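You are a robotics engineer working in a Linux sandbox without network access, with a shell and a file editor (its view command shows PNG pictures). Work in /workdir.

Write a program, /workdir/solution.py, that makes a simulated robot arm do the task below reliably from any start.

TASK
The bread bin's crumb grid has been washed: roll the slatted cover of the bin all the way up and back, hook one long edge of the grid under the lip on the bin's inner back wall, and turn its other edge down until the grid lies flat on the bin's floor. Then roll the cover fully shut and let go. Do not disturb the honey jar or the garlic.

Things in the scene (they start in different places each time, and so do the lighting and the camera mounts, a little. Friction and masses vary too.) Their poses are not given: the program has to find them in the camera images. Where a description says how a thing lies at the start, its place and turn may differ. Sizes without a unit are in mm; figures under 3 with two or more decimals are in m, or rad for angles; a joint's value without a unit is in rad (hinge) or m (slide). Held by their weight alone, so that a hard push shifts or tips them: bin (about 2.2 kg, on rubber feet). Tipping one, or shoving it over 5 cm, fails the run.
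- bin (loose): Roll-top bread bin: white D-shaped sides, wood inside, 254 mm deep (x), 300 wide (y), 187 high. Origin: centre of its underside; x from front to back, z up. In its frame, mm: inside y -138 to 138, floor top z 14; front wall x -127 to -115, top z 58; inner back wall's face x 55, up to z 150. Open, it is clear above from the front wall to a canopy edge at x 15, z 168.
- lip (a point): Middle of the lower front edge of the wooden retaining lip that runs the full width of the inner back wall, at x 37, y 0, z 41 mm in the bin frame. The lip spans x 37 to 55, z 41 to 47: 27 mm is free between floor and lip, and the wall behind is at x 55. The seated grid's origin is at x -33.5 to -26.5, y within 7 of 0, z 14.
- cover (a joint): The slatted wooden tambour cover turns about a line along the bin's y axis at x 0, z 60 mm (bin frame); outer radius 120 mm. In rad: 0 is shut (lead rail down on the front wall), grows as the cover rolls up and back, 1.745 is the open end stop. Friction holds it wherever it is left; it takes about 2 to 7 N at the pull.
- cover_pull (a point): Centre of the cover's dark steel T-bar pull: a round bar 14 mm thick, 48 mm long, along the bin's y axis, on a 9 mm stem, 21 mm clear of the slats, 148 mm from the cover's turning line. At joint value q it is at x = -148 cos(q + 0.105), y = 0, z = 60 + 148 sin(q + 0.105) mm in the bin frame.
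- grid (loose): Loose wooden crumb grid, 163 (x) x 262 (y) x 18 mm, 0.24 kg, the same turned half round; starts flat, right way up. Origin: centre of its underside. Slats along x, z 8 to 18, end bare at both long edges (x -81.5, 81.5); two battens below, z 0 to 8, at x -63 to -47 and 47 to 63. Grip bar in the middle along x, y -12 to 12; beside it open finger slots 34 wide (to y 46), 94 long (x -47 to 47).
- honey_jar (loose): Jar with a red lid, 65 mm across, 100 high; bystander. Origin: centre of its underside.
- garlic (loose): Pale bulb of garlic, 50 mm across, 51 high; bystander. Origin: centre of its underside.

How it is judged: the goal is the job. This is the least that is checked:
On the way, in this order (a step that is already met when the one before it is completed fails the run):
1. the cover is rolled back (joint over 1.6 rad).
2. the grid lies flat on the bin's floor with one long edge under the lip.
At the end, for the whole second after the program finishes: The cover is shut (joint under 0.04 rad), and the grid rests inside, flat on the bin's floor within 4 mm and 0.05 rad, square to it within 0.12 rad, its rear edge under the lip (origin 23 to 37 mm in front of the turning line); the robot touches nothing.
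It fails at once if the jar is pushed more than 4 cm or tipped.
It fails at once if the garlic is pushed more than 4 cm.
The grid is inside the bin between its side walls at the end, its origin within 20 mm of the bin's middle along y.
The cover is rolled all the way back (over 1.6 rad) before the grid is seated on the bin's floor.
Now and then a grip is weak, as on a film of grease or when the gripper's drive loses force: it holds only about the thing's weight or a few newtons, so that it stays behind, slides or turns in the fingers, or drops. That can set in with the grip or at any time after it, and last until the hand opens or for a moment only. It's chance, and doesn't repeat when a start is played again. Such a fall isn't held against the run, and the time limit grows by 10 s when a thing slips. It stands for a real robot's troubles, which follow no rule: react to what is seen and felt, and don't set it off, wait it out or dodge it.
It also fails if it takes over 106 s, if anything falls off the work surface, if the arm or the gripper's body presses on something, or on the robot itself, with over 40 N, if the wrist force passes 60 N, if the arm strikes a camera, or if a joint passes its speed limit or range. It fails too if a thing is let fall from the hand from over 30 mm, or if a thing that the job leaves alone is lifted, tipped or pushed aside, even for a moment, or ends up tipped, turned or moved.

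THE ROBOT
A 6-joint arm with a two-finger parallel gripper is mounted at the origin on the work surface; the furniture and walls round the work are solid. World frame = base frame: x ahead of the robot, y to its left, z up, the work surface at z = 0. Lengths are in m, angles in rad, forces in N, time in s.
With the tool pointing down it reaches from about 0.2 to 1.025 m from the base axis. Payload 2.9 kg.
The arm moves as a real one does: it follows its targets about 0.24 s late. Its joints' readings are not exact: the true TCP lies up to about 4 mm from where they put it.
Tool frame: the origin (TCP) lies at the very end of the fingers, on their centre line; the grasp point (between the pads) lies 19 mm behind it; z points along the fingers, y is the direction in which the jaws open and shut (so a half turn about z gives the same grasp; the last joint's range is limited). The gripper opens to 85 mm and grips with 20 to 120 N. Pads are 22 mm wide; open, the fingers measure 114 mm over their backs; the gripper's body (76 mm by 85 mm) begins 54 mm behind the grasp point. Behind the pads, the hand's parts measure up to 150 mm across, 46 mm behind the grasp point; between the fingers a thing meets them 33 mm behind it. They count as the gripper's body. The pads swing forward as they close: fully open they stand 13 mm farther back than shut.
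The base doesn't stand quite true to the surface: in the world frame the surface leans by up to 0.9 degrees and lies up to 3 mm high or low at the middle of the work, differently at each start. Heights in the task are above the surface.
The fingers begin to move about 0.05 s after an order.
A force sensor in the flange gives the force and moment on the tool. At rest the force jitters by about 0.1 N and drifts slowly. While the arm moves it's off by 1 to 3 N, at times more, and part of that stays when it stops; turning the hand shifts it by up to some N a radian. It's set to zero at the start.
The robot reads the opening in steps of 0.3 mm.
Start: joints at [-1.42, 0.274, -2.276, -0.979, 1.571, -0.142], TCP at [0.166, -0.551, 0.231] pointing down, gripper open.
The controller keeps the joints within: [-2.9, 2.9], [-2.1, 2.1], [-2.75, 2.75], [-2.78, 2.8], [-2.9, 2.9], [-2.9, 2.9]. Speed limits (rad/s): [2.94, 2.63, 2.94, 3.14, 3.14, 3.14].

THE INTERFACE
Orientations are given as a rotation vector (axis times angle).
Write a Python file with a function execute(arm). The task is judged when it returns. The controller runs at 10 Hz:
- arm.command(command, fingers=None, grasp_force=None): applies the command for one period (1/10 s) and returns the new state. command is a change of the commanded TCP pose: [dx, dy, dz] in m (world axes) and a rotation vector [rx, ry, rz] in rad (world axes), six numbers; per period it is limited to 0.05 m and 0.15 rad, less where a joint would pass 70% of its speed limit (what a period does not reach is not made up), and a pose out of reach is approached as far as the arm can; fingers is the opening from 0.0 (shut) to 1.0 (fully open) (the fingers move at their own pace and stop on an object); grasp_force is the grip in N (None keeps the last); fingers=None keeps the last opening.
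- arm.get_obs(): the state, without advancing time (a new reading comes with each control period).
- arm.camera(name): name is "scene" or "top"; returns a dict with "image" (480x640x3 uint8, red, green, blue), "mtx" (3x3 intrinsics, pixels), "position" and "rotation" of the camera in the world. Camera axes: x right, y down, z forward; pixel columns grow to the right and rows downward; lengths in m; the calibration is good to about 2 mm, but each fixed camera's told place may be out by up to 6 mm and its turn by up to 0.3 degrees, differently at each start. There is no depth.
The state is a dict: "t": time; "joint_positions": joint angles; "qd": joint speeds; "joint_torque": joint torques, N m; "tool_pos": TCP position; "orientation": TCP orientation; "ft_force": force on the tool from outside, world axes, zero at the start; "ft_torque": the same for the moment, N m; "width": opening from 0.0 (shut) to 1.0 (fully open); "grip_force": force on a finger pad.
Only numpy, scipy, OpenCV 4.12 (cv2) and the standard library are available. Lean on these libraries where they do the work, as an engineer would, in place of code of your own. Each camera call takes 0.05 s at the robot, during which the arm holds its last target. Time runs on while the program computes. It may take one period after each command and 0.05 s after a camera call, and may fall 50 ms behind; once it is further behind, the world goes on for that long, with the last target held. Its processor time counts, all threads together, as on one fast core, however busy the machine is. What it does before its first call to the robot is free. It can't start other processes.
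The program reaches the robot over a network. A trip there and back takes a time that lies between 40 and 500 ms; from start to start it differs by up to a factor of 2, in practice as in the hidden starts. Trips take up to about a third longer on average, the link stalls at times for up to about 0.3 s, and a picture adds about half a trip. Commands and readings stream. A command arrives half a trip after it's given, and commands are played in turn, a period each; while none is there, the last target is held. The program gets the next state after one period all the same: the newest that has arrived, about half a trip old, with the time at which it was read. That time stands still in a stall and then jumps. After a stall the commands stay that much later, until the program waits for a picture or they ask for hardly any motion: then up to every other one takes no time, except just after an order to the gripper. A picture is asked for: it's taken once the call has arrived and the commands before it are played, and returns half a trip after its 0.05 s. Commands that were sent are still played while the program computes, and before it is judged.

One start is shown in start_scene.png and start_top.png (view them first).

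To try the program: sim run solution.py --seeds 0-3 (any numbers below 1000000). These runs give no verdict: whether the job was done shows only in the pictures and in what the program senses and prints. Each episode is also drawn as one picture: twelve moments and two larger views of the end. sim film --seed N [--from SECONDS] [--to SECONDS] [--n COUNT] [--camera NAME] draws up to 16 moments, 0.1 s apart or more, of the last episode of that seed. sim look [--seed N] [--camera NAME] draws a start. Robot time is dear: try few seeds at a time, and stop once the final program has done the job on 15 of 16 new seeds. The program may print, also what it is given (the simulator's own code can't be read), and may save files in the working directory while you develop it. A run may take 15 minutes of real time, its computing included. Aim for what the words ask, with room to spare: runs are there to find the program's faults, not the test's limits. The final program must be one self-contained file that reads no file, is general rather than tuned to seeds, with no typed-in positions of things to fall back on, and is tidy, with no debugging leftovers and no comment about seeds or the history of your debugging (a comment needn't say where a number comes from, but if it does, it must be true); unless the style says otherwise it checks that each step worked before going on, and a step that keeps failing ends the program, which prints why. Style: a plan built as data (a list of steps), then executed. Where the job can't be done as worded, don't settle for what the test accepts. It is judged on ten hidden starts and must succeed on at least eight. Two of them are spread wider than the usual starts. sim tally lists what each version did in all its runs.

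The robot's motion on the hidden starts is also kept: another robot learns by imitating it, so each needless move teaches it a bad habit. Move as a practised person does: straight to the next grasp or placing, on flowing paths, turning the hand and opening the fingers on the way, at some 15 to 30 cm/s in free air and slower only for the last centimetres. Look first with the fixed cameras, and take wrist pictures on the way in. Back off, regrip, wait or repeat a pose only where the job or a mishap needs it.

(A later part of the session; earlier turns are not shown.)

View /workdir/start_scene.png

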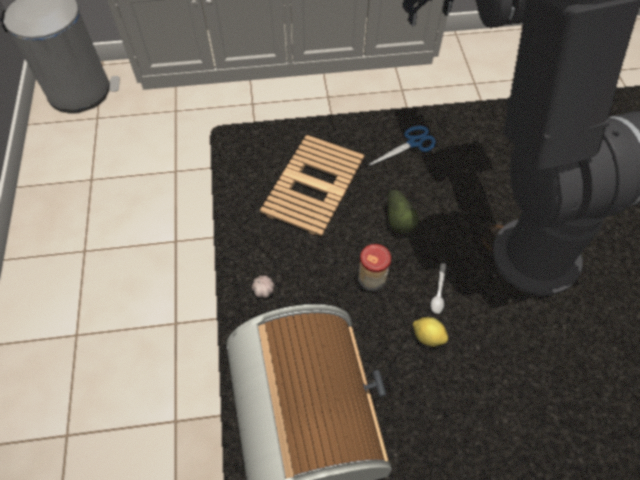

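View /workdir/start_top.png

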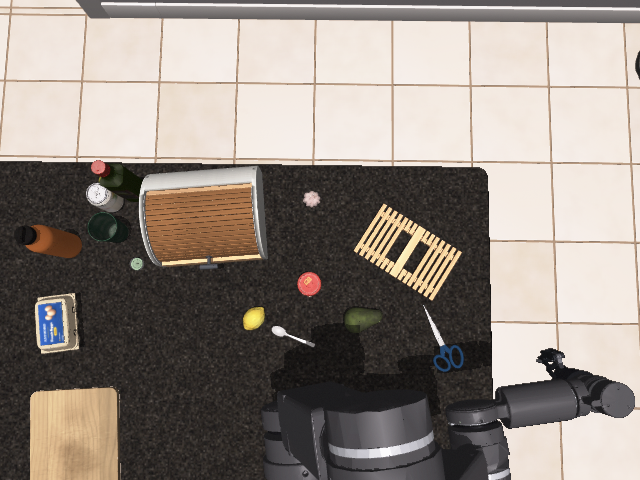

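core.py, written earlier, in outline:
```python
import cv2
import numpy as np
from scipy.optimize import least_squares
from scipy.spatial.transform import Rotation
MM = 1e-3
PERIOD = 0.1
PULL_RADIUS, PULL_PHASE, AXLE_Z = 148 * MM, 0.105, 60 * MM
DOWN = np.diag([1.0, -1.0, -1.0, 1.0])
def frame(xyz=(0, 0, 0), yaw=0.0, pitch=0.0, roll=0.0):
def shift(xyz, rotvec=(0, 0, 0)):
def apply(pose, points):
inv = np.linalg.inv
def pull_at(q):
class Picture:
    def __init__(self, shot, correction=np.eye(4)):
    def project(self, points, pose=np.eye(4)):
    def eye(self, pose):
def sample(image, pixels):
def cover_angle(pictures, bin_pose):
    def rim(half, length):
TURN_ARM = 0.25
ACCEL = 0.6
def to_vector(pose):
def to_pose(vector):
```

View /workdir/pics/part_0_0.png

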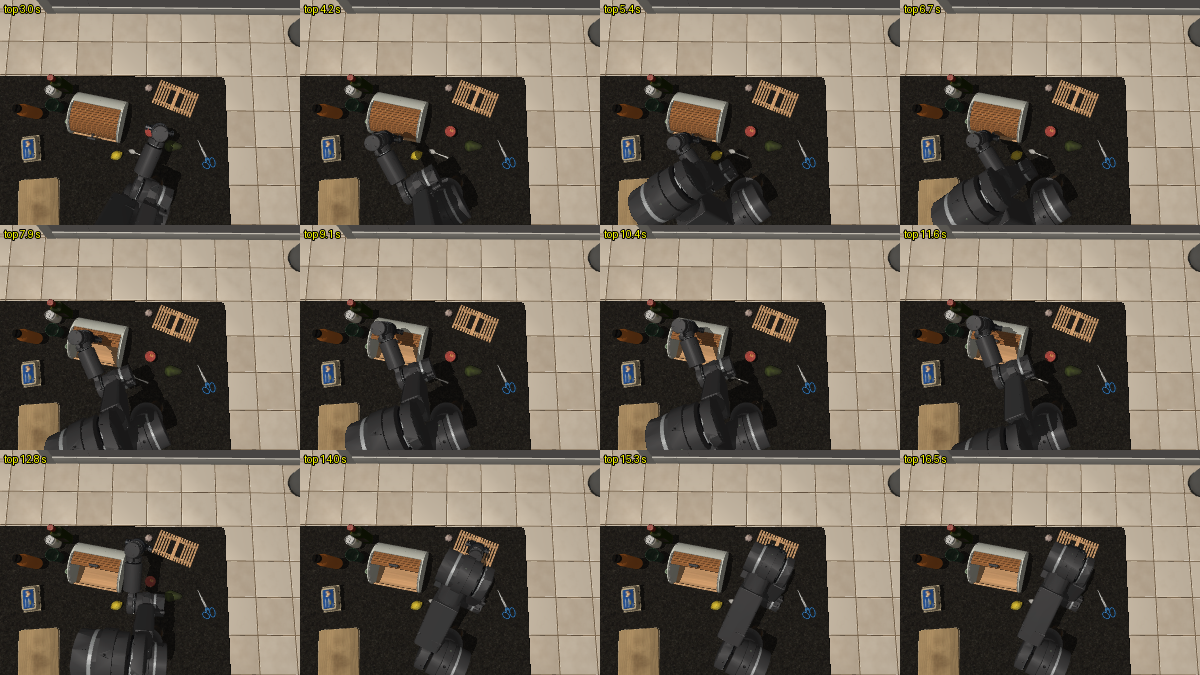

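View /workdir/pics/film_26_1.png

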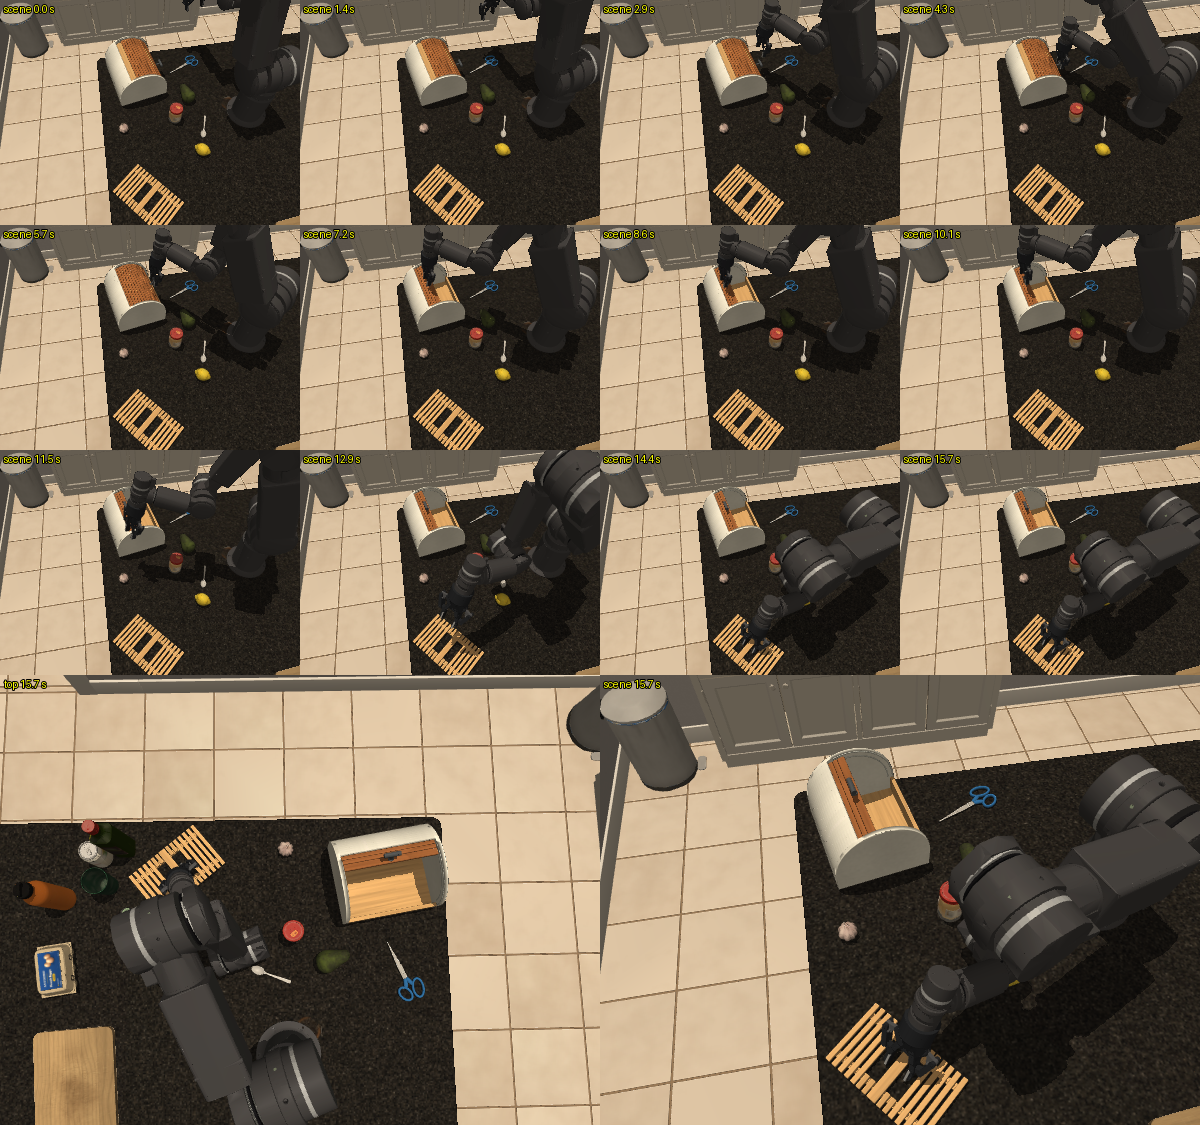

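```bash
cd /workdir; cat >> core.py <<'E'


SHOULDER_Z, SIDE_OFFSET = 0.3215, 0.0815
UPPER_ARM, FOREARM, WRIST_LINK, TOOL_LENGTH = 0.458, 0.3667, 0.2407, 0.2269


def joints(pose):
    """Joint angles for a TCP pose, in the elbow-up posture that the arm starts in."""
    wrist = pose[:3, 3] - TOOL_LENGTH * pose[:3, 2]
    reach = np.sqrt(wrist[0] ** 2 + wrist[1] ** 2 - SIDE_OFFSET ** 2)
    q1 = np.arctan2(wrist[1], wrist[0]) - np.arctan2(SIDE_OFFSET, reach)
    c, s = np.cos(q1), np.sin(q1)
    tool = np.array([[c, s, 0], [-s, c, 0], [0, 0, 1]]) @ pose[:3, :3]
    link = np.arctan2(-tool[2, 2], tool[0, 2])
    r, z = reach - WRIST_LINK * np.sin(link), wrist[2] - SHOULDER_Z - WRIST_LINK * np.cos(link)
    q3 = -np.arccos(np.clip((r * r + z * z - UPPER_ARM ** 2 - FOREARM ** 2) / (2 * UPPER_ARM * FOREARM), -1, 1))
    q2 = np.arctan2(r, z) + np.arctan2(FOREARM * np.sin(q3), UPPER_ARM + FOREARM * np.cos(q3))
    return np.array([q1, q2, q3, link - q2 + q3, np.arccos(-tool[1, 2]), np.arctan2(-tool[1, 0], -tool[1, 1])])
E
cat > t1.py <<'E'
from core import *
import pickle
import matplotlib
E
python3 t1.py; cat > t1.py <<'E'
from core import *
import pickle
np.set_printoptions(precision=3,suppress=True,linewidth=200)
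rows,pics,notes=pickle.load(open('data/r_3392015.pkl','rb'))
o=rows[50][2]; print(joints(shift(o['tool_pos'],o['orientation'])),o['joint_positions'])
o=rows[-1][2]; print(joints(shift(o['tool_pos'],o['orientation'])),o['joint_positions'])
T=shift(pics[0][2]['tool_pos'],pics[0][2]['orientation']); C=[]
for c,f,o in rows:
    T=T.copy(); T[:3,3]+=c[:3]; T[:3,:3]=shift([0,0,0],c[3:])[:3,:3]@T[:3,:3]; C.append(joints(T))
C=np.array(C); Q=np.array([r[2]['joint_positions'] for r in rows])
for i in list(range(0,35))+list(range(86,len(C))): print(i,'%.2f'%rows[i][2]['t'],np.round((C[i]-C[i-1])*1000,0),np.round((Q[i]-.75*C[max(i-4,0)]-.25*C[max(i-3,0)])*1000,1))
ps=pickle.load(open('data/ps.pkl','rb'))
for s,p in enumerate(ps):
    B=frame([p[15],p[16],0],p[17]); sg=np.sign(p[16])
    print(s,p[15:18],[round(min(joints(B@frame(pull_at(q),pitch=l,roll=-sg*r)@DOWN@shift([0,0,.012]))[2] for q in np.linspace(0,1.7,15)),2) for l,r in((0,0),(.07,0),(0,.15),(0,.28),(.07,.28))])
E
python3 t1.py
```

```text
[-0.869  0.581 -2.521 -1.589  1.698 -1.051] [-0.869  0.581 -2.521 -1.589  1.698 -1.051]
[ 0.367  1.262 -2.126 -2.278  1.727 -0.281] [ 0.367  1.262 -2.125 -2.278  1.727 -0.281]
0 0.54 [-1785.  -996.  -159.  1298.  -155.   132.] [-2.7  1.1  3.1  2.8 -0.2  6.1]
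1 0.64 [  8.  -3.  -9.  -9.   1. -18.] [-2.7  1.1  3.1  2.8 -0.2  6.1]
2 0.74 [ 14.  -4. -15. -15.   1. -30.] [-2.7  1.1  3.1  2.8 -0.2  6.1]
3 0.84 [ 19.  -5. -20. -21.   2. -42.] [-2.4  1.1  3.1  1.2 -0.2  4. ]
4 0.94 [ 25.  -6. -25. -26.   3. -54.] [ 0.5  1.7  1.  -4.3 -0.3 -6.8]
5 1.04 [ 29.  -5. -26. -29.   4. -60.] [ 2.1  2.3 -1.7 -5.4 -0.9 -9.7]
6 1.14 [ 29.  -4. -25. -28.   5. -60.] [  3.7   1.2  -3.8  -6.   -2.2 -11. ]
7 1.24 [ 30.  -2. -23. -27.   6. -59.] [  4.1   0.9  -3.4  -5.8  -2.2 -10.9]
8 1.34 [ 30.  -1. -21. -25.   7. -59.] [ 3.2  1.3 -1.8 -4.2 -2.  -8.2]
9 1.44 [ 31.  -0. -18. -23.   8. -58.] [ 2.   1.6 -0.4 -2.2 -1.9 -4.7]
10 1.54 [ 31.   1. -16. -21.   8. -58.] [ 1.5  1.7  0.2 -1.2 -1.9 -3.1]
11 1.64 [ 32.   2. -14. -19.   9. -57.] [ 1.3  1.7  0.6 -0.6 -1.8 -2.5]
12 1.74 [ 32.   3. -11. -17.   9. -57.] [ 1.2  1.7  0.9 -0.2 -1.8 -2.3]
13 1.84 [ 32.   4.  -9. -15.  10. -56.] [ 1.1  1.5  1.   0.2 -1.8 -2.2]
14 1.94 [ 33.   4.  -7. -12.  10. -56.] [ 1.   0.3  1.2  0.6 -1.7 -2.2]
15 2.04 [ 33.   6.  -4. -10.  11. -56.] [ 1.  -1.9  1.3  1.  -1.7 -2.3]
16 2.14 [ 32.  17.  -5. -21.  11. -55.] [ 0.9 -5.   1.4  1.4 -1.7 -2.3]
17 2.24 [ 27.  31.  -6. -35.   9. -45.] [ 0.8 -8.7  1.5  1.5 -1.7 -2.4]
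18 2.34 [ 19.  42.  -7. -48.   6. -32.] [ 0.7 -9.4  1.3 -0.5 -1.7 -2.3]
19 2.44 [ 13.  60.  -9. -68.   4. -22.] [-0.1 -6.3  0.5 -6.2 -2.  -0.7]
20 2.54 [  5.  74. -10. -83.   2.  -9.] [ -2.3  -4.6  -0.2 -10.2  -2.9   3.8]
21 2.64 [ -0.  79.  -7. -86.   0.  -1.] [ -3.7  -4.   -0.5 -12.7  -3.5   6.7]
22 2.74 [ -0.  79.  -3. -81.   0.  -0.] [ -4.   -2.2  -0.7 -16.2  -3.7   7.5]
23 2.84 [ -0.  61.   1. -61.   0.  -0.] [ -4.5  -3.4  -0.1 -14.3  -4.    8.5]
24 2.94 [ -0.  38.   2. -36.   0.  -0.] [-3.6 -6.5  1.1 -8.1 -3.6  6.5]
25 3.04 [ -0.  24.   2. -22.   0.  -0.] [-1.8 -9.9  2.  -0.7 -2.9  2.7]
26 3.14 [ -0.  23.   2. -21.   0.  -0.] [ -1.1 -16.1   2.    9.4  -2.6   1. ]
27 3.24 [ -0.  23.   2. -21.   0.  -0.] [ -0.9 -19.2   0.9  14.2  -2.4   0.3]
28 3.34 [ -0.  11.   1. -10.   0.  -0.] [ -0.8 -16.9  -0.8  10.9  -2.4  -0.1]
29 3.44 [0. 0. 0. 0. 0. 0.] [ -0.7 -12.7  -2.4   4.7  -1.9  -0.3]
30 3.54 [0. 0. 0. 0. 0. 0.] [ -0.6 -10.2  -4.5   3.3  -0.8  -0.5]
31 3.64 [0. 0. 0. 0. 0. 0.] [-0.5 -9.7 -5.9  6.6 -0.2 -0.6]
32 3.74 [0. 0. 0. 0. 0. 0.] [-0.5 -7.6 -3.7  6.7  0.2 -0.6]
33 3.84 [0. 0. 0. 0. 0. 0.] [-0.5 -4.5 -1.4  3.1  0.5 -0.7]
34 3.94 [0. 0. 0. 0. 0. 0.] [-0.5 -3.8 -0.7  1.7  0.7 -0.7]
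86 9.14 [0. 0. 0. 0. 0. 0.] [ 0.5 -2.2  3.5 -7.7  8.1 -4.5]
87 9.24 [0. 0. 0. 0. 0. 0.] [ 0.5 -1.1  3.4 -3.5  4.5 -4.5]
88 9.34 [0. 0. 0. 0. 0. 0.] [ 0.5 -0.2  3.4 -2.6  3.8 -2.6]
89 9.44 [ 0. -6.  1.  7.  0.  0.] [ 0.5 -0.   3.4 -1.7  2.3 -2.1]
90 9.54 [  0. -17.   4.  21.   0.   0.] [ 0.5 -0.   3.4 -1.2  1.8 -1.5]
91 9.64 [  0. -28.   7.  35.   0.   0.] [ 0.5 -0.   3.4  0.2  1.4 -1.2]
92 9.74 [  0. -36.  11.  47.   0.   0.] [ 0.5  1.4  3.1  4.5  1.2 -1. ]
93 9.84 [  0. -27.   9.  36.   0.   0.] [ 0.4  3.9  1.2 10.   1.  -0.9]
94 9.94 [  0. -16.   6.  22.   0.   0.] [ 0.5  0.9 -2.8 12.3  0.9 -0.8]
95 10.04 [ 0. -5.  2.  7.  0.  0.] [ 0.5 -1.1 -4.2  9.   0.9 -0.8]
96 10.14 [0. 0. 0. 0. 0. 0.] [ 0.5  2.8 -4.7 -0.8  0.9 -0.8]
97 10.24 [ 3. -2. -5. -4.  1.  1.] [ 0.5  5.  -5.2 -6.7  0.9 -0.8]
98 10.34 [ 10.  -5. -14. -12.   3.   3.] [ 0.5  5.3 -4.2 -8.7  0.9 -0.8]
99 10.44 [ 16.  -9. -22. -19.   5.   6.] [ 0.5  4.  -3.1 -6.9  0.9 -0.8]
100 10.54 [ 24. -11. -30. -27.   7.   9.] [-0.3  2.  -1.9 -4.8  0.7  0.1]
101 10.64 [ 31. -12. -36. -35.   8.  13.] [-0.4  0.5  2.  -0.3 -0.9  1.1]
102 10.74 [ 37. -12. -38. -39.   9.  16.] [ 1.4 -0.8 -0.4 -3.5 -3.7  1.8]
103 10.84 [ 39.  -9. -35. -39.   8.  18.] [ 3.9 -1.8 -5.1 -5.7 -0.6  2.4]
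104 10.94 [ 41.  -6. -31. -40.   8.  20.] [ 5.8 -2.1 -6.5 -6.6 -0.   3. ]
105 11.04 [ 42.  -3. -28. -40.   7.  21.] [ 5.5 -1.4 -4.4 -4.9 -0.7  3. ]
106 11.14 [ 44.   0. -25. -40.   6.  23.] [ 4.2 -0.7 -2.  -2.8 -1.3  2.5]
107 11.24 [ 45.   3. -21. -40.   5.  25.] [ 3.8 -0.3 -1.1 -2.  -1.7  2.3]
108 11.34 [ 47.   6. -17. -40.   4.  26.] [ 3.6 -0.2 -0.6 -1.6 -1.9  2.2]
109 11.44 [ 48.   9. -14. -40.   3.  27.] [ 3.5 -0.1 -0.3 -1.5 -2.1  2.1]
110 11.54 [ 49.  12. -10. -39.   2.  28.] [ 3.4 -1.1 -0.2 -1.3 -2.2  2.1]
111 11.64 [ 50.  14.  -6. -38.   1.  29.] [ 3.3 -5.1 -0.  -1.2 -2.3  2. ]
112 11.74 [ 50.  17.  -1. -36.   0.  29.] [  3.3 -10.6   0.2  -1.1  -2.4   1.9]
113 11.84 [ 50.  18.   3. -34.  -1.  29.] [  3.2 -12.2   0.4  -0.8  -2.5   1.7]
114 11.94 [ 50.  20.   7. -31.  -2.  29.] [  3.  -11.9   0.5  -0.4  -2.5   1.5]
115 12.04 [ 50.  21.  11. -28.  -2.  28.] [  2.8 -11.7   0.6  -0.   -2.6   1.3]
116 12.14 [ 49.  22.  15. -25.  -3.  28.] [  2.7 -11.8   0.3   0.4  -2.4   1.1]
117 12.24 [ 48.  22.  19. -22.  -4.  27.] [  2.5 -12.   -3.5   0.8  -1.4   0.9]
118 12.34 [ 47.  31.  22. -27.  -4.  25.] [  2.3 -12.1  -8.4   1.3   0.4   0.6]
119 12.44 [ 44.  46.  24. -40.  -4.  23.] [  2.2 -12.2  -8.5   1.6   2.9   0.4]
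120 12.54 [ 36.  61.  23. -53.  -3.  18.] [  2.  -11.6  -7.8   0.4   6.    0.1]
121 12.64 [ 24.  67.  19. -58.  -2.  12.] [ 1.6 -8.9 -8.1 -4.5  5.3 -0.2]
122 12.74 [ 15.  73.  17. -62.  -1.   7.] [ 0.5 -6.2 -8.9 -9.6  5.7 -1.1]
123 12.84 [  7.  73.  16. -61.  -1.   3.] [ -2.1  -6.2 -10.1 -10.9   6.2  -2.7]
124 12.94 [  1.  71.  15. -56.  -0.   1.] [ -4.1  -8.1 -11.3  -8.8   6.5  -3.9]
125 13.04 [  0.  70.  19. -51.   0.   0.] [ -4.   -9.  -11.3  -6.9   6.6  -3.8]
126 13.14 [  0.  68.  23. -45.   0.   0.] [ -3.5 -10.8 -11.1  -3.7   6.6  -3.3]
127 13.24 [  0.  62.  25. -37.   0.   0.] [ -2.3 -12.  -10.3  -1.2   6.4  -2.5]
128 13.34 [  0.  46.  21. -24.   0.   0.] [ -0.6 -12.3  -8.9   0.5   6.2  -1.4]
129 13.44 [  0.  30.  15. -15.   0.   0.] [  0.4 -12.8  -8.2   1.9   6.   -0.7]
130 13.54 [ 0. 17.  9. -8.  0.  0.] [  0.8 -15.   -9.    4.3   5.9  -0.4]
131 13.64 [ 0. 15.  8. -7.  0.  0.] [  0.9 -18.4 -11.2   6.7   5.9  -0.2]
132 13.74 [ 0. 15.  9. -6.  0.  0.] [  0.9 -19.2 -12.9   6.6   5.9  -0.2]
133 13.84 [ 0. 15.  9. -6.  0.  0.] [  1.  -17.6 -12.6   4.6   4.9  -0.2]
134 13.94 [ 0.  7.  4. -3.  0.  0.] [  1.  -11.7  -7.9   1.2   3.2  -0.2]
135 14.04 [0. 0. 0. 0. 0. 0.] [ 1.  -6.6 -3.9 -0.5  2.3 -0.2]
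136 14.14 [0. 0. 0. 0. 0. 0.] [ 1.  -3.8 -2.5 -0.8  1.6 -0.2]
137 14.24 [0. 0. 0. 0. 0. 0.] [ 1.  -4.1 -3.4  0.2  1.2 -0.2]
138 14.34 [0. 0. 0. 0. 0. 0.] [ 1.  -3.6 -3.5  0.1  1.  -0.2]
139 14.96 [ 0.  1.  1. -0.  0.  0.] [ 0.9 -0.2 -0.9 -1.7  0.5 -0.2]
140 15.06 [ 0.  1.  1. -0.  0.  0.] [ 0.  -0.2 -0.8 -1.7  0.5 -0.2]
141 15.16 [ 0.  2.  1. -1.  0.  0.] [-0.5 -0.  -0.7 -1.7  0.5 -0.2]
142 15.26 [ 0.  2.  1. -1.  0.  0.] [-0.8  0.3 -0.5 -1.6  0.5 -0.2]
143 15.36 [ 0.  2.  1. -1.  0.  0.] [-0.8  0.2 -0.6 -1.4  0.5 -0.2]
144 15.46 [ 0.  2.  1. -1.  0.  0.] [-0.8  0.3 -0.5 -2.2  0.5 -0.2]
145 15.56 [ 0.  2.  1. -1.  0.  0.] [-0.8  0.3 -0.5 -2.   0.5 -0.2]
146 15.66 [ 0.  2.  1. -1.  0.  0.] [-0.8  0.1 -0.7 -1.9  0.5 -0.2]
0 [ 0.46   0.291 -0.197] [np.float64(-2.7), np.float64(-2.67), np.float64(-2.62), np.float64(-2.54), np.float64(-2.52)]
1 [ 0.534 -0.305  0.179] [np.float64(-2.52), np.float64(-2.5), np.float64(-2.45), np.float64(-2.38), np.float64(-2.35)]
2 [ 0.5    0.247 -0.163] [np.float64(-2.7), np.float64(-2.68), np.float64(-2.64), np.float64(-2.57), np.float64(-2.54)]
3 [ 0.565 -0.305  0.034] [np.float64(-2.5), np.float64(-2.47), np.float64(-2.44), np.float64(-2.38), np.float64(-2.34)]
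4 [ 0.525  0.216 -0.169] [np.float64(-2.69), np.float64(-2.66), np.float64(-2.63), np.float64(-2.57), np.float64(-2.54)]
5 [ 0.547 -0.32  -0.086] [np.float64(-2.54), np.float64(-2.51), np.float64(-2.49), np.float64(-2.44), np.float64(-2.4)]
6 [ 0.538  0.222 -0.048] [np.float64(-2.68), np.float64(-2.65), np.float64(-2.64), np.float64(-2.59), np.float64(-2.55)]
7 [ 0.548 -0.226 -0.11 ] [np.float64(-2.68), np.float64(-2.65), np.float64(-2.65), np.float64(-2.61), np.float64(-2.57)]
8 [0.489 0.266 0.113] [np.float64(-2.77), np.float64(-2.73), np.float64(-2.72), np.float64(-2.67), np.float64(-2.64)]
9 [ 0.525 -0.328  0.111] [np.float64(-2.52), np.float64(-2.5), np.float64(-2.45), np.float64(-2.38), np.float64(-2.35)]
10 [ 0.53   0.269 -0.143] [np.float64(-2.61), np.float64(-2.58), np.float64(-2.54), np.float64(-2.48), np.float64(-2.44)]
11 [ 0.489  0.233 -0.188] [np.float64(-2.74), np.float64(-2.72), np.float64(-2.68), np.float64(-2.61), np.float64(-2.57)]
12 [ 0.527 -0.22  -0.131] [np.float64(-2.75), np.float64(-2.71), np.float64(-2.71), np.float64(-2.67), np.float64(-2.63)]
13 [ 0.545 -0.329 -0.096] [np.float64(-2.53), np.float64(-2.5), np.float64(-2.48), np.float64(-2.43), np.float64(-2.39)]
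14 [ 0.497 -0.205  0.148] [np.float64(-2.78), np.float64(-2.75), np.float64(-2.72), np.float64(-2.65), np.float64(-2.62)]
15 [ 0.443  0.26  -0.183] [np.float64(-2.8), np.float64(-2.77), np.float64(-2.72), np.float64(-2.64), np.float64(-2.61)]
16 [ 0.505 -0.237 -0.062] [np.float64(-2.76), np.float64(-2.73), np.float64(-2.72), np.float64(-2.67), np.float64(-2.63)]
17 [ 0.586  0.227 -0.052] [np.float64(-2.56), np.float64(-2.53), np.float64(-2.51), np.float64(-2.47), np.float64(-2.43)]
18 [ 0.523 -0.281 -0.168] [np.float64(-2.67), np.float64(-2.64), np.float64(-2.63), np.float64(-2.59), np.float64(-2.55)]
19 [ 0.523 -0.323 -0.173] [np.float64(-2.61), np.float64(-2.57), np.float64(-2.56), np.float64(-2.51), np.float64(-2.47)]
20 [ 0.57  -0.233  0.009] [np.float64(-2.6), np.float64(-2.57), np.float64(-2.56), np.float64(-2.5), np.float64(-2.46)]
21 [ 0.573  0.255 -0.165] [np.float64(-2.52), np.float64(-2.49), np.float64(-2.46), np.float64(-2.4), np.float64(-2.37)]
22 [ 0.537 -0.287  0.058] [np.float64(-2.58), np.float64(-2.55), np.float64(-2.52), np.float64(-2.46), np.float64(-2.42)]
23 [ 0.509  0.235 -0.158] [np.float64(-2.7), np.float64(-2.68), np.float64(-2.64), np.float64(-2.58), np.float64(-2.54)]
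Traceback (most recent call last):
  File "/workdir/t1.py", line 3, in <module>
    import matplotlib
ModuleNotFoundError: No module named 'matplotlib'
```

```bash
cd /workdir; cat > t2.py <<'E'
from core import *
import pickle,sys
np.set_printoptions(precision=4,suppress=True,linewidth=200)
rows,pics,notes=pickle.load(open('data/r_3392015.pkl','rb'))
T=shift(pics[0][2]['tool_pos'],pics[0][2]['orientation']); C=[joints(T)]
for c,f,o in rows:
    T=T.copy(); T[:3,3]+=c[:3]; T[:3,:3]=shift([0,0,0],c[3:])[:3,:3]@T[:3,:3]; C.append(joints(T))
C=np.array(C)[:140]; Q=np.array([r[2]['joint_positions'] for r in rows])[:139]
t=np.arange(0,13.9,.01); use=np.r_[0:34,89:139]
def sim(p,u):
    d,t1,t2,f,ki=p; x=np.interp(t-d,np.arange(140)*.1,u); y=q=u[0]; I=0; out=[]
    for v in x:
        y+=(v-y)*(1-np.exp(-.01/t1)); e=y-q+I; q+=np.sign(e)*max(abs(e)-f,0)*(1-np.exp(-.01/t2)); I+=ki*(y-q)*.01; out.append(q)
    return np.array(out)[9::10]
for j in range(6):
    r=least_squares(lambda p:(sim(p,C[:,j])-Q[:,j])[use],[.2,.06,.06,.003,.01],bounds=([0,.001,.001,0,0],[1,1,1,.05,5]),x_scale=[.1,.1,.1,.003,.1])
    print(j,r.x,r.fun.std()*1000,abs(r.fun).max()*1000)
E
python3 t2.py
```

```text
0 [0.2459 0.1075 0.0166 0.0011 0.0773] 0.6681842993582238 3.4975416584952512
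1 [0.2874 0.0982 0.001  0.0026 0.    ] 3.2105657901082685 9.187178524881269
2 [0.2913 0.075  0.0097 0.0022 0.    ] 3.234160589207355 8.940609932789556
3 [0.2087 0.1566 0.0242 0.0029 4.5991] 0.6671202527289437 1.7310284269065335
4 [0.16   0.082  0.1397 0.0029 0.1329] 1.4010626698610784 3.795206503901527
5 [0.2211 0.1332 0.0155 0.0013 0.1598] 0.3675492799486631 2.407085463533909
```

```bash
cd /workdir; cat > exp2.py <<'E'

def execute(arm):
    st=arm.get_obs(); arm.camera('top')
    S=dict(t=shift(st['tool_pos'],st['orientation']),o=st)
    def send(T,f=None,g=None):
        d=np.r_[T[:3,3]-S['t'][:3,3],Rotation.from_matrix(T[:3,:3]@S['t'][:3,:3].T).as_rotvec()]
        S['o']=arm.command(d,f,g); S['t']=T
    def go(p,v,w=10):
        for T in trajectory(S['t'],[(frame(p,-.8)@DOWN,v,0)]): send(T)
        for i in range(w): send(S['t'])
    go([.2,-.52,.12],.15); go([.2,-.52,.15],.015); go([.2,-.52,.12],.015,20); go([.2,-.52,.2],.06); go([.2,-.52,.12],.06,0)
    go([.2,-.52,.1],.015,0);go([.2,-.52,.12],.015); go([.21,-.55,.12],.015); go([.2,-.52,.12],.015);go([.2,-.52,.25],.2,15); go([.2,-.52,.12],.2,15)
E
cat core.py exp2.py logw.py > run_exp.py; sim run run_exp.py --seeds 1; mv data/r_3392015.pkl data/id1.pkl; cat > t3.py <<'E'
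from core import *
import pickle,sys
np.set_printoptions(precision=1,suppress=True,linewidth=200,floatmode='fixed',formatter={'float':'{:6.1f}'.format})
rows,pics,notes=pickle.load(open('data/id1.pkl','rb'))
T=shift(pics[0][2]['tool_pos'],pics[0][2]['orientation']); C=[]
for c,f,o in rows:
    T=T.copy(); T[:3,3]+=c[:3]; T[:3,:3]=shift([0,0,0],c[3:])[:3,:3]@T[:3,:3]; C.append(joints(T))
C=np.array(C); Q=np.array([r[2]['joint_positions'] for r in rows])
for i in range(4,len(C),2): print(i,'%.2f'%rows[i][2]['t'],((C[i-3]-C[i-4])*1000)[1:4],((Q[i]-.6*C[i-4]-.4*C[i-3])*1000)[1:4],rows[i][2]['joint_torque'][1:4])
E
python3 t3.py
```

```text
seed 1: ran (31.03 s)
  peaks (forces smoothed over 0.04 s; joint_speed as a share of its limit): {'wrist_N': 1.36, 'joint_speed': 0.22}
  printed:
    TAG 3392015
seed 1 drawn, picture: /workdir/pics/film_27_1.png
1 run
4 0.69 [  12.3   -8.5  -20.9] [  -4.1    2.8   -6.8] [  58.3  -10.3  -13.5]
6 0.89 [  22.5  -13.3  -35.9] [  -1.7    0.7   -1.5] [  16.9    1.7  -14.1]
8 1.09 [  24.4  -11.9  -36.4] [  -1.7    1.7    1.9] [  19.9   -2.0  -13.9]
10 1.29 [  26.2  -10.4  -36.6] [  -2.5    1.8    2.7] [  19.0   -2.6  -13.8]
12 1.49 [  27.8   -8.8  -36.7] [  -2.8    1.6    2.9] [  17.3   -4.0  -13.8]
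14 1.69 [  27.5   -6.7  -34.3] [  -4.2    1.7    5.6] [  -3.7   -3.8  -13.0]
16 1.89 [   5.9   -1.2   -7.1] [  -5.3    1.8    9.0] [ -26.8   -3.9  -12.5]
18 2.09 [   0.0    0.0    0.0] [  -2.9    1.1    2.2] [  -1.2   -6.3  -12.6]
20 2.29 [   0.0    0.0    0.0] [  -1.9    0.6    0.1] [   0.2   -6.2  -12.7]
22 2.49 [   0.0    0.0    0.0] [  -0.7    0.5   -0.2] [  -0.9   -6.3  -12.8]
24 2.69 [   0.0    0.0    0.0] [  -0.5    0.4   -0.3] [  -0.2   -6.3  -12.7]
26 2.89 [   0.0    0.0    0.0] [  -0.4    0.4   -0.3] [  -8.6   -6.2  -11.5]
28 3.09 [  -3.9    0.3    4.2] [   3.4    0.1   -4.4] [ -74.6   -4.1    0.5]
30 3.29 [  -4.6    0.4    5.0] [   7.4   -0.6   -2.8] [-115.4    0.6    0.1]
32 3.49 [  -4.6    0.4    5.0] [   1.4   -1.4   -1.7] [ -95.2    8.4    0.3]
34 3.69 [  -4.6    0.4    5.0] [   0.2   -2.2   -1.0] [-100.2   18.8    0.2]
36 3.89 [  -4.5    0.5    5.0] [   0.1   -3.2   -0.8] [-100.3   32.4    0.2]
38 4.09 [  -4.5    0.5    5.0] [  -0.0   -0.7   -0.7] [ -99.6   27.9    0.2]
40 4.29 [  -4.5    0.6    5.1] [  -0.0   -0.0   -0.6] [ -99.5   29.5    0.2]
42 4.49 [  -4.5    0.6    5.1] [  -0.0    0.2   -0.6] [ -99.1   29.6    0.2]
44 4.69 [  -4.5    0.6    5.1] [  -0.0    0.3   -0.6] [ -98.8   29.9    0.2]
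46 4.89 [  -4.5    0.7    5.1] [   0.0    0.4   -0.7] [ -97.2   30.1    0.2]
48 5.09 [  -2.2    0.3    2.6] [   0.4    0.3   -1.6] [ -91.2   30.0   -0.0]
50 5.29 [   0.0    0.0    0.0] [   0.1    0.3   -0.8] [ -95.3   30.3   -0.0]
52 5.49 [   0.0    0.0    0.0] [   0.1    0.4   -0.4] [ -97.9   30.3    0.0]
54 5.69 [   0.0    0.0    0.0] [   0.1    0.4   -0.3] [-100.4   30.4    0.0]
56 5.89 [   0.0    0.0    0.0] [   0.1    0.4   -0.3] [-103.1   30.4    0.0]
58 6.09 [   0.0    0.0    0.0] [   0.1    0.4   -0.3] [ -97.1   29.8   -1.2]
60 6.29 [   3.8   -0.6   -4.4] [  -3.6    1.0    4.0] [ -35.3   25.7  -13.7]
62 6.49 [   4.5   -0.6   -5.1] [  -9.0    2.3    2.2] [  22.6   16.9  -12.7]
64 6.69 [   4.5   -0.6   -5.1] [  -2.7    3.6    1.1] [  -1.5    4.1  -12.9]
66 6.89 [   4.5   -0.6   -5.1] [  -0.9    4.5    0.4] [   3.1   -8.4  -12.8]
68 7.09 [   4.5   -0.5   -5.1] [  -0.8    1.3    0.2] [   3.9   -3.6  -12.9]
70 7.29 [   4.5   -0.5   -5.0] [  -0.7    0.9    0.1] [   3.2   -5.4  -12.9]
72 7.49 [   4.5   -0.5   -5.0] [  -0.6    0.6    0.1] [   3.1   -5.4  -12.9]
74 7.69 [   4.6   -0.4   -5.0] [  -0.6    0.5    0.1] [   2.7   -5.7  -12.9]
76 7.89 [   4.6   -0.4   -5.0] [  -0.6    0.5    0.0] [   2.5   -5.9  -12.9]
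78 8.09 [   4.6   -0.4   -4.9] [  -0.7    0.4    0.1] [   1.0   -6.2  -12.9]
80 8.29 [   2.3   -0.2   -2.5] [  -1.1    0.5    1.0] [  -5.2   -6.1  -12.7]
82 8.49 [   0.0    0.0    0.0] [  -0.8    0.4    0.2] [  -1.0   -6.3  -12.7]
84 8.69 [   0.0    0.0    0.0] [  -0.7    0.4   -0.2] [   0.2   -6.4  -12.7]
86 8.89 [   0.0    0.0    0.0] [  -0.5    0.4   -0.3] [  -0.3   -6.4  -12.7]
88 9.09 [   0.0    0.0    0.0] [  -0.4    0.4   -0.3] [  -0.2   -6.4  -12.7]
90 9.29 [   0.0    0.0    0.0] [  -0.4    0.4   -0.3] [  -0.2   -6.4  -12.8]
92 9.49 [   0.0    0.0    0.0] [  -0.4    0.4   -0.3] [  -0.1   -6.4  -12.7]
94 9.69 [   0.0    0.0    0.0] [  -0.4    0.4   -0.3] [  -0.2   -6.4  -12.7]
96 9.89 [   0.0    0.0    0.0] [  -0.4    0.4   -0.3] [  -0.1   -6.5  -12.7]
98 10.09 [   0.0    0.0    0.0] [  -0.4    0.4   -0.3] [  -0.2   -6.4  -12.8]
100 10.29 [   0.0    0.0    0.0] [  -0.4    0.4   -0.3] [ -34.1   -5.5   -8.1]
102 10.49 [ -18.0    1.6   19.6] [   7.8   -0.9   -0.2] [-150.0    5.1    0.1]
104 10.69 [ -17.9    2.1   20.0] [   2.6   -4.5   -2.3] [ -97.9   31.0    0.8]
106 10.89 [ -17.6    2.7   20.3] [   0.4   -2.4   -2.1] [-101.6   29.8    0.7]
108 11.09 [ -17.3    3.2   20.5] [   1.0   -0.3   -1.8] [-102.8   31.7    0.6]
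110 11.29 [ -16.9    3.8   20.7] [   0.9    0.0   -1.7] [-100.2   33.0    0.7]
112 11.49 [ -16.5    4.3   20.8] [   0.9    0.2   -1.7] [ -98.6   34.0    0.6]
114 11.69 [ -16.0    4.8   20.8] [   1.6    0.0   -3.3] [ -83.4   33.4    0.1]
116 11.89 [   0.0    0.0    0.0] [   2.3   -0.4   -5.7] [ -76.2   33.2   -0.0]
118 12.09 [   0.0    0.0    0.0] [   1.3    0.0   -1.2] [ -92.0   34.8   -0.0]
120 12.29 [   0.0    0.0    0.0] [   1.3    0.4   -0.5] [-101.3   34.6    0.0]
122 12.49 [   0.0    0.0    0.0] [  -0.5    0.4   -0.4] [ -87.1   35.0    0.0]
124 12.69 [   0.0    0.0    0.0] [  -0.7    0.4   -0.4] [ -88.5   35.2    0.0]
126 12.89 [   7.6   -2.4  -10.0] [  -3.7    1.4    1.8] [  31.2   20.3  -15.9]
128 13.09 [  16.3   -4.6  -20.8] [  -7.4    7.5    1.1] [  27.6   -9.2  -13.1]
130 13.29 [  16.7   -4.0  -20.8] [  -1.0    2.1    1.9] [   6.7    0.7  -13.5]
132 13.49 [  17.1   -3.5  -20.6] [  -1.2    1.6    1.4] [  13.6   -3.4  -13.3]
134 13.69 [  17.4   -3.0  -20.4] [  -1.4    1.1    1.2] [  11.8   -3.5  -13.3]
136 13.89 [  17.7   -2.4  -20.2] [  -1.3    0.9    1.2] [  10.4   -4.6  -13.3]
138 14.09 [  18.0   -1.8  -19.8] [  -1.4    0.8    1.1] [   8.8   -5.3  -13.3]
140 14.29 [   8.7   -0.6   -9.4] [  -3.5    0.8    5.2] [ -18.6   -5.4  -12.7]
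142 14.49 [   3.9   -0.3   -4.2] [  -1.6    0.6    0.9] [   2.4   -6.5  -12.8]
144 14.69 [   4.7   -0.3   -4.9] [  -1.5    0.5    0.1] [   2.6   -6.7  -12.8]
146 14.89 [   4.7   -0.2   -4.9] [  -0.8    0.4    0.0] [   0.5   -6.9  -12.9]
148 15.09 [   4.7   -0.2   -4.9] [  -0.7    0.4    0.0] [   0.9   -7.2  -12.8]
150 15.29 [   4.7   -0.2   -4.8] [  -0.7    0.4    0.0] [   0.6   -7.4  -12.9]
152 15.49 [   4.7   -0.1   -4.8] [  -0.7    0.4    0.0] [   0.2   -7.6  -12.9]
154 15.69 [   4.0   -0.1   -4.1] [  -0.9    0.4    0.5] [  -4.2   -7.7  -12.8]
156 15.89 [  -2.3    0.0    2.4] [  -1.4    0.4    1.5] [ -23.2   -7.7  -11.4]
158 16.09 [  -4.7    0.1    4.8] [   5.9    0.2   -5.7] [-112.9   -6.8    1.9]
160 16.29 [  -4.7    0.1    4.8] [   5.3   -0.0   -2.8] [-107.0   -4.7    0.2]
162 16.49 [  -4.7    0.2    4.9] [   0.5   -0.3   -1.6] [ -98.7   -1.3    0.3]
164 16.69 [  -4.7    0.2    4.9] [   0.2   -0.7   -1.0] [-103.2    3.3    0.2]
166 16.89 [  -4.7    0.3    4.9] [   0.0   -1.2   -0.7] [-102.4    9.7    0.2]
168 17.09 [  -4.6    0.3    4.9] [  -0.0   -1.8   -0.8] [-100.7   17.9    0.1]
170 17.29 [  -2.3    0.2    2.5] [   0.4   -2.3   -1.6] [ -94.6   27.0   -0.0]
172 17.49 [   0.0    0.0    0.0] [   0.1   -1.4   -0.8] [ -99.0   28.0   -0.0]
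174 17.69 [   0.0    0.0    0.0] [  -0.0    0.2   -0.4] [-100.1   27.2   -0.0]
176 17.89 [   0.0    0.0    0.0] [  -0.3    0.2   -0.3] [ -99.7   27.8    0.0]
178 18.09 [   0.0    0.0    0.0] [  -0.3    0.2   -0.3] [ -99.8   28.4    0.0]
180 18.29 [   0.0    0.0    0.0] [  -0.3    0.2   -0.3] [ -98.3   31.7    0.8]
182 18.49 [   0.7    3.4    2.7] [  -1.0    1.2    0.4] [ -86.3   28.7    0.1]
184 18.69 [   0.9    4.0    3.2] [  -2.7    0.5   -0.3] [ -61.9   28.8    0.2]
186 18.89 [   0.9    4.0    3.1] [  -4.4    0.3   -0.5] [ -25.2   28.8    0.1]
188 19.09 [   0.9    4.0    3.1] [  -5.8    0.2   -0.5] [  10.4   28.8    0.3]
190 19.29 [   0.9    4.0    3.1] [  -2.0    0.1   -0.5] [  -3.9   29.1    0.1]
192 19.49 [   0.9    4.0    3.1] [  -0.6    0.1   -0.5] [  -1.8   29.2    0.1]
194 19.69 [   1.0    4.0    3.1] [  -0.5    0.1   -0.5] [  -1.1   29.3    0.1]
196 19.89 [   1.0    4.0    3.1] [  -0.4    0.1   -0.5] [  -1.6   29.5    0.2]
198 20.09 [   1.0    4.0    3.0] [  -0.4    0.1   -0.5] [  -1.7   29.6    0.1]
200 20.29 [   1.0    4.1    3.0] [  -0.4    0.1   -0.5] [  -2.0   29.8    0.1]
202 20.49 [   0.9    3.4    2.5] [  -0.4   -0.1   -0.8] [  -3.1   28.7    0.1]
204 20.69 [   0.0    0.0    0.0] [  -0.5   -0.4   -1.1] [  -3.6   28.5    0.0]
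206 20.89 [   0.0    0.0    0.0] [  -0.4    0.1   -0.5] [  -2.8   29.4    0.0]
208 21.09 [   0.0    0.0    0.0] [  -0.4    0.3   -0.4] [  -2.8   29.3   -0.0]
210 21.29 [   0.0    0.0    0.0] [  -0.3    0.4   -0.3] [  -2.9   29.4    0.1]
212 21.49 [   0.0    0.0    0.0] [  -0.3    0.4   -0.3] [  -2.9   29.4    0.0]
214 21.69 [  -0.5   -2.0   -1.5] [  -0.1    1.2    0.3] [ -10.4   17.7   -3.2]
216 21.89 [  -1.0   -4.1   -3.0] [   1.5    6.8    4.8] [ -32.9  -12.9  -14.2]
218 22.09 [  -1.0   -4.1   -3.0] [   3.6    2.4    2.0] [ -69.1   -3.4  -12.9]
220 22.29 [  -1.0   -4.0   -3.0] [   5.5    1.3    0.7] [-114.6   -6.2  -12.9]
222 22.49 [  -1.0   -4.0   -3.1] [   2.1    0.9    0.2] [ -99.9   -5.9  -12.8]
224 22.69 [  -1.0   -4.0   -3.1] [  -0.0    0.8   -0.0] [-100.3   -6.1  -12.8]
226 22.89 [  -0.9   -4.0   -3.1] [  -0.1    0.7   -0.1] [-101.9   -6.2  -12.8]
228 23.09 [  -0.9   -4.0   -3.1] [  -0.2    0.7   -0.1] [-101.2   -6.3  -12.8]
230 23.29 [  -0.9   -4.0   -3.1] [  -0.3    0.6   -0.1] [-101.0   -6.5  -12.9]
232 23.49 [  -0.9   -4.0   -3.1] [  -0.3    0.6   -0.1] [-100.7   -6.7  -12.8]
234 23.69 [  -0.9   -4.0   -3.2] [  -0.3    0.7   -0.0] [-100.3   -6.4  -12.8]
236 23.89 [  -0.4   -2.0   -1.6] [  -0.2    1.1    0.5] [ -98.9   -4.8  -12.7]
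238 24.09 [   0.0    0.0    0.0] [  -0.3    0.9    0.0] [ -99.7   -6.2  -12.7]
240 24.29 [   0.0    0.0    0.0] [  -0.3    0.6   -0.2] [ -99.9   -6.4  -12.7]
242 24.49 [   0.0    0.0    0.0] [  -0.3    0.4   -0.3] [ -99.7   -6.4  -12.7]
244 24.69 [   0.0    0.0    0.0] [  -0.4    0.4   -0.3] [ -99.9   -6.4  -12.7]
246 24.89 [   0.0    0.0    0.0] [  -1.1    0.4   -0.3] [-115.9   -5.4   -7.9]
248 25.09 [ -27.4    2.5   29.9] [  -5.0   -1.3    5.9] [-168.3   14.5    1.8]
250 25.29 [ -58.3   10.2   68.5] [  -1.1   -7.4    2.6] [-142.8   39.8    2.4]
252 25.49 [ -54.9   16.6   71.5] [   4.5   -7.5   -7.8] [-106.2   38.1    2.1]
254 25.69 [ -36.4   16.1   52.5] [   7.2  -10.2  -18.2] [ -59.5   34.6    0.5]
256 25.89 [  -6.8    3.6   10.4] [   4.3  -10.3  -18.1] [ -44.4   36.2   -0.4]
258 26.09 [   0.0    0.0    0.0] [   2.7   -3.3   -5.3] [ -82.2   36.9   -0.2]
260 26.29 [   0.0    0.0    0.0] [   2.6   -0.9   -1.5] [ -92.7   38.7   -0.1]
262 26.49 [   0.0    0.0    0.0] [   0.1    0.1   -0.7] [ -81.7   38.5    0.1]
264 26.69 [   0.0    0.0    0.0] [  -0.1    0.4   -0.5] [ -83.1   38.7   -0.0]
266 26.89 [   0.0    0.0    0.0] [  -0.1    0.5   -0.5] [ -82.5   38.8    0.0]
268 27.09 [   0.0    0.0    0.0] [  -0.1    0.5   -0.4] [ -81.9   38.8    0.0]
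270 27.29 [   0.0    0.0    0.0] [  -0.1    0.5   -0.4] [ -81.0   38.7    0.0]
272 27.49 [   6.8   -3.6  -10.4] [  -2.7    2.0    0.3] [  45.3   11.4  -16.4]
274 27.69 [  36.4  -16.1  -52.5] [  -4.9    6.3   -7.5] [  72.0   -5.1  -15.4]
276 27.89 [  54.9  -16.6  -71.5] [  -9.3    8.3    4.0] [  47.5   -0.5  -15.0]
278 28.09 [  58.3  -10.2  -68.5] [ -13.5    9.2   12.2] [  11.1   -0.4  -13.9]
280 28.29 [  27.4   -2.5  -29.9] [ -16.4    8.2   19.7] [ -41.6   -2.4  -12.6]
282 28.49 [   0.0    0.0    0.0] [  -9.9    4.5   10.3] [ -19.6   -5.0  -12.5]
284 28.69 [   0.0    0.0    0.0] [  -4.7    1.6    1.9] [   0.5   -5.9  -12.6]
286 28.89 [   0.0    0.0    0.0] [  -1.9    0.9    0.2] [  -1.5   -6.2  -12.8]
288 29.09 [   0.0    0.0    0.0] [  -0.8    0.6   -0.1] [  -0.8   -6.3  -12.7]
290 29.29 [   0.0    0.0    0.0] [  -0.5    0.5   -0.2] [  -0.2   -6.4  -12.8]
292 29.49 [   0.0    0.0    0.0] [  -0.4    0.4   -0.3] [  -0.2   -6.4  -12.8]
```

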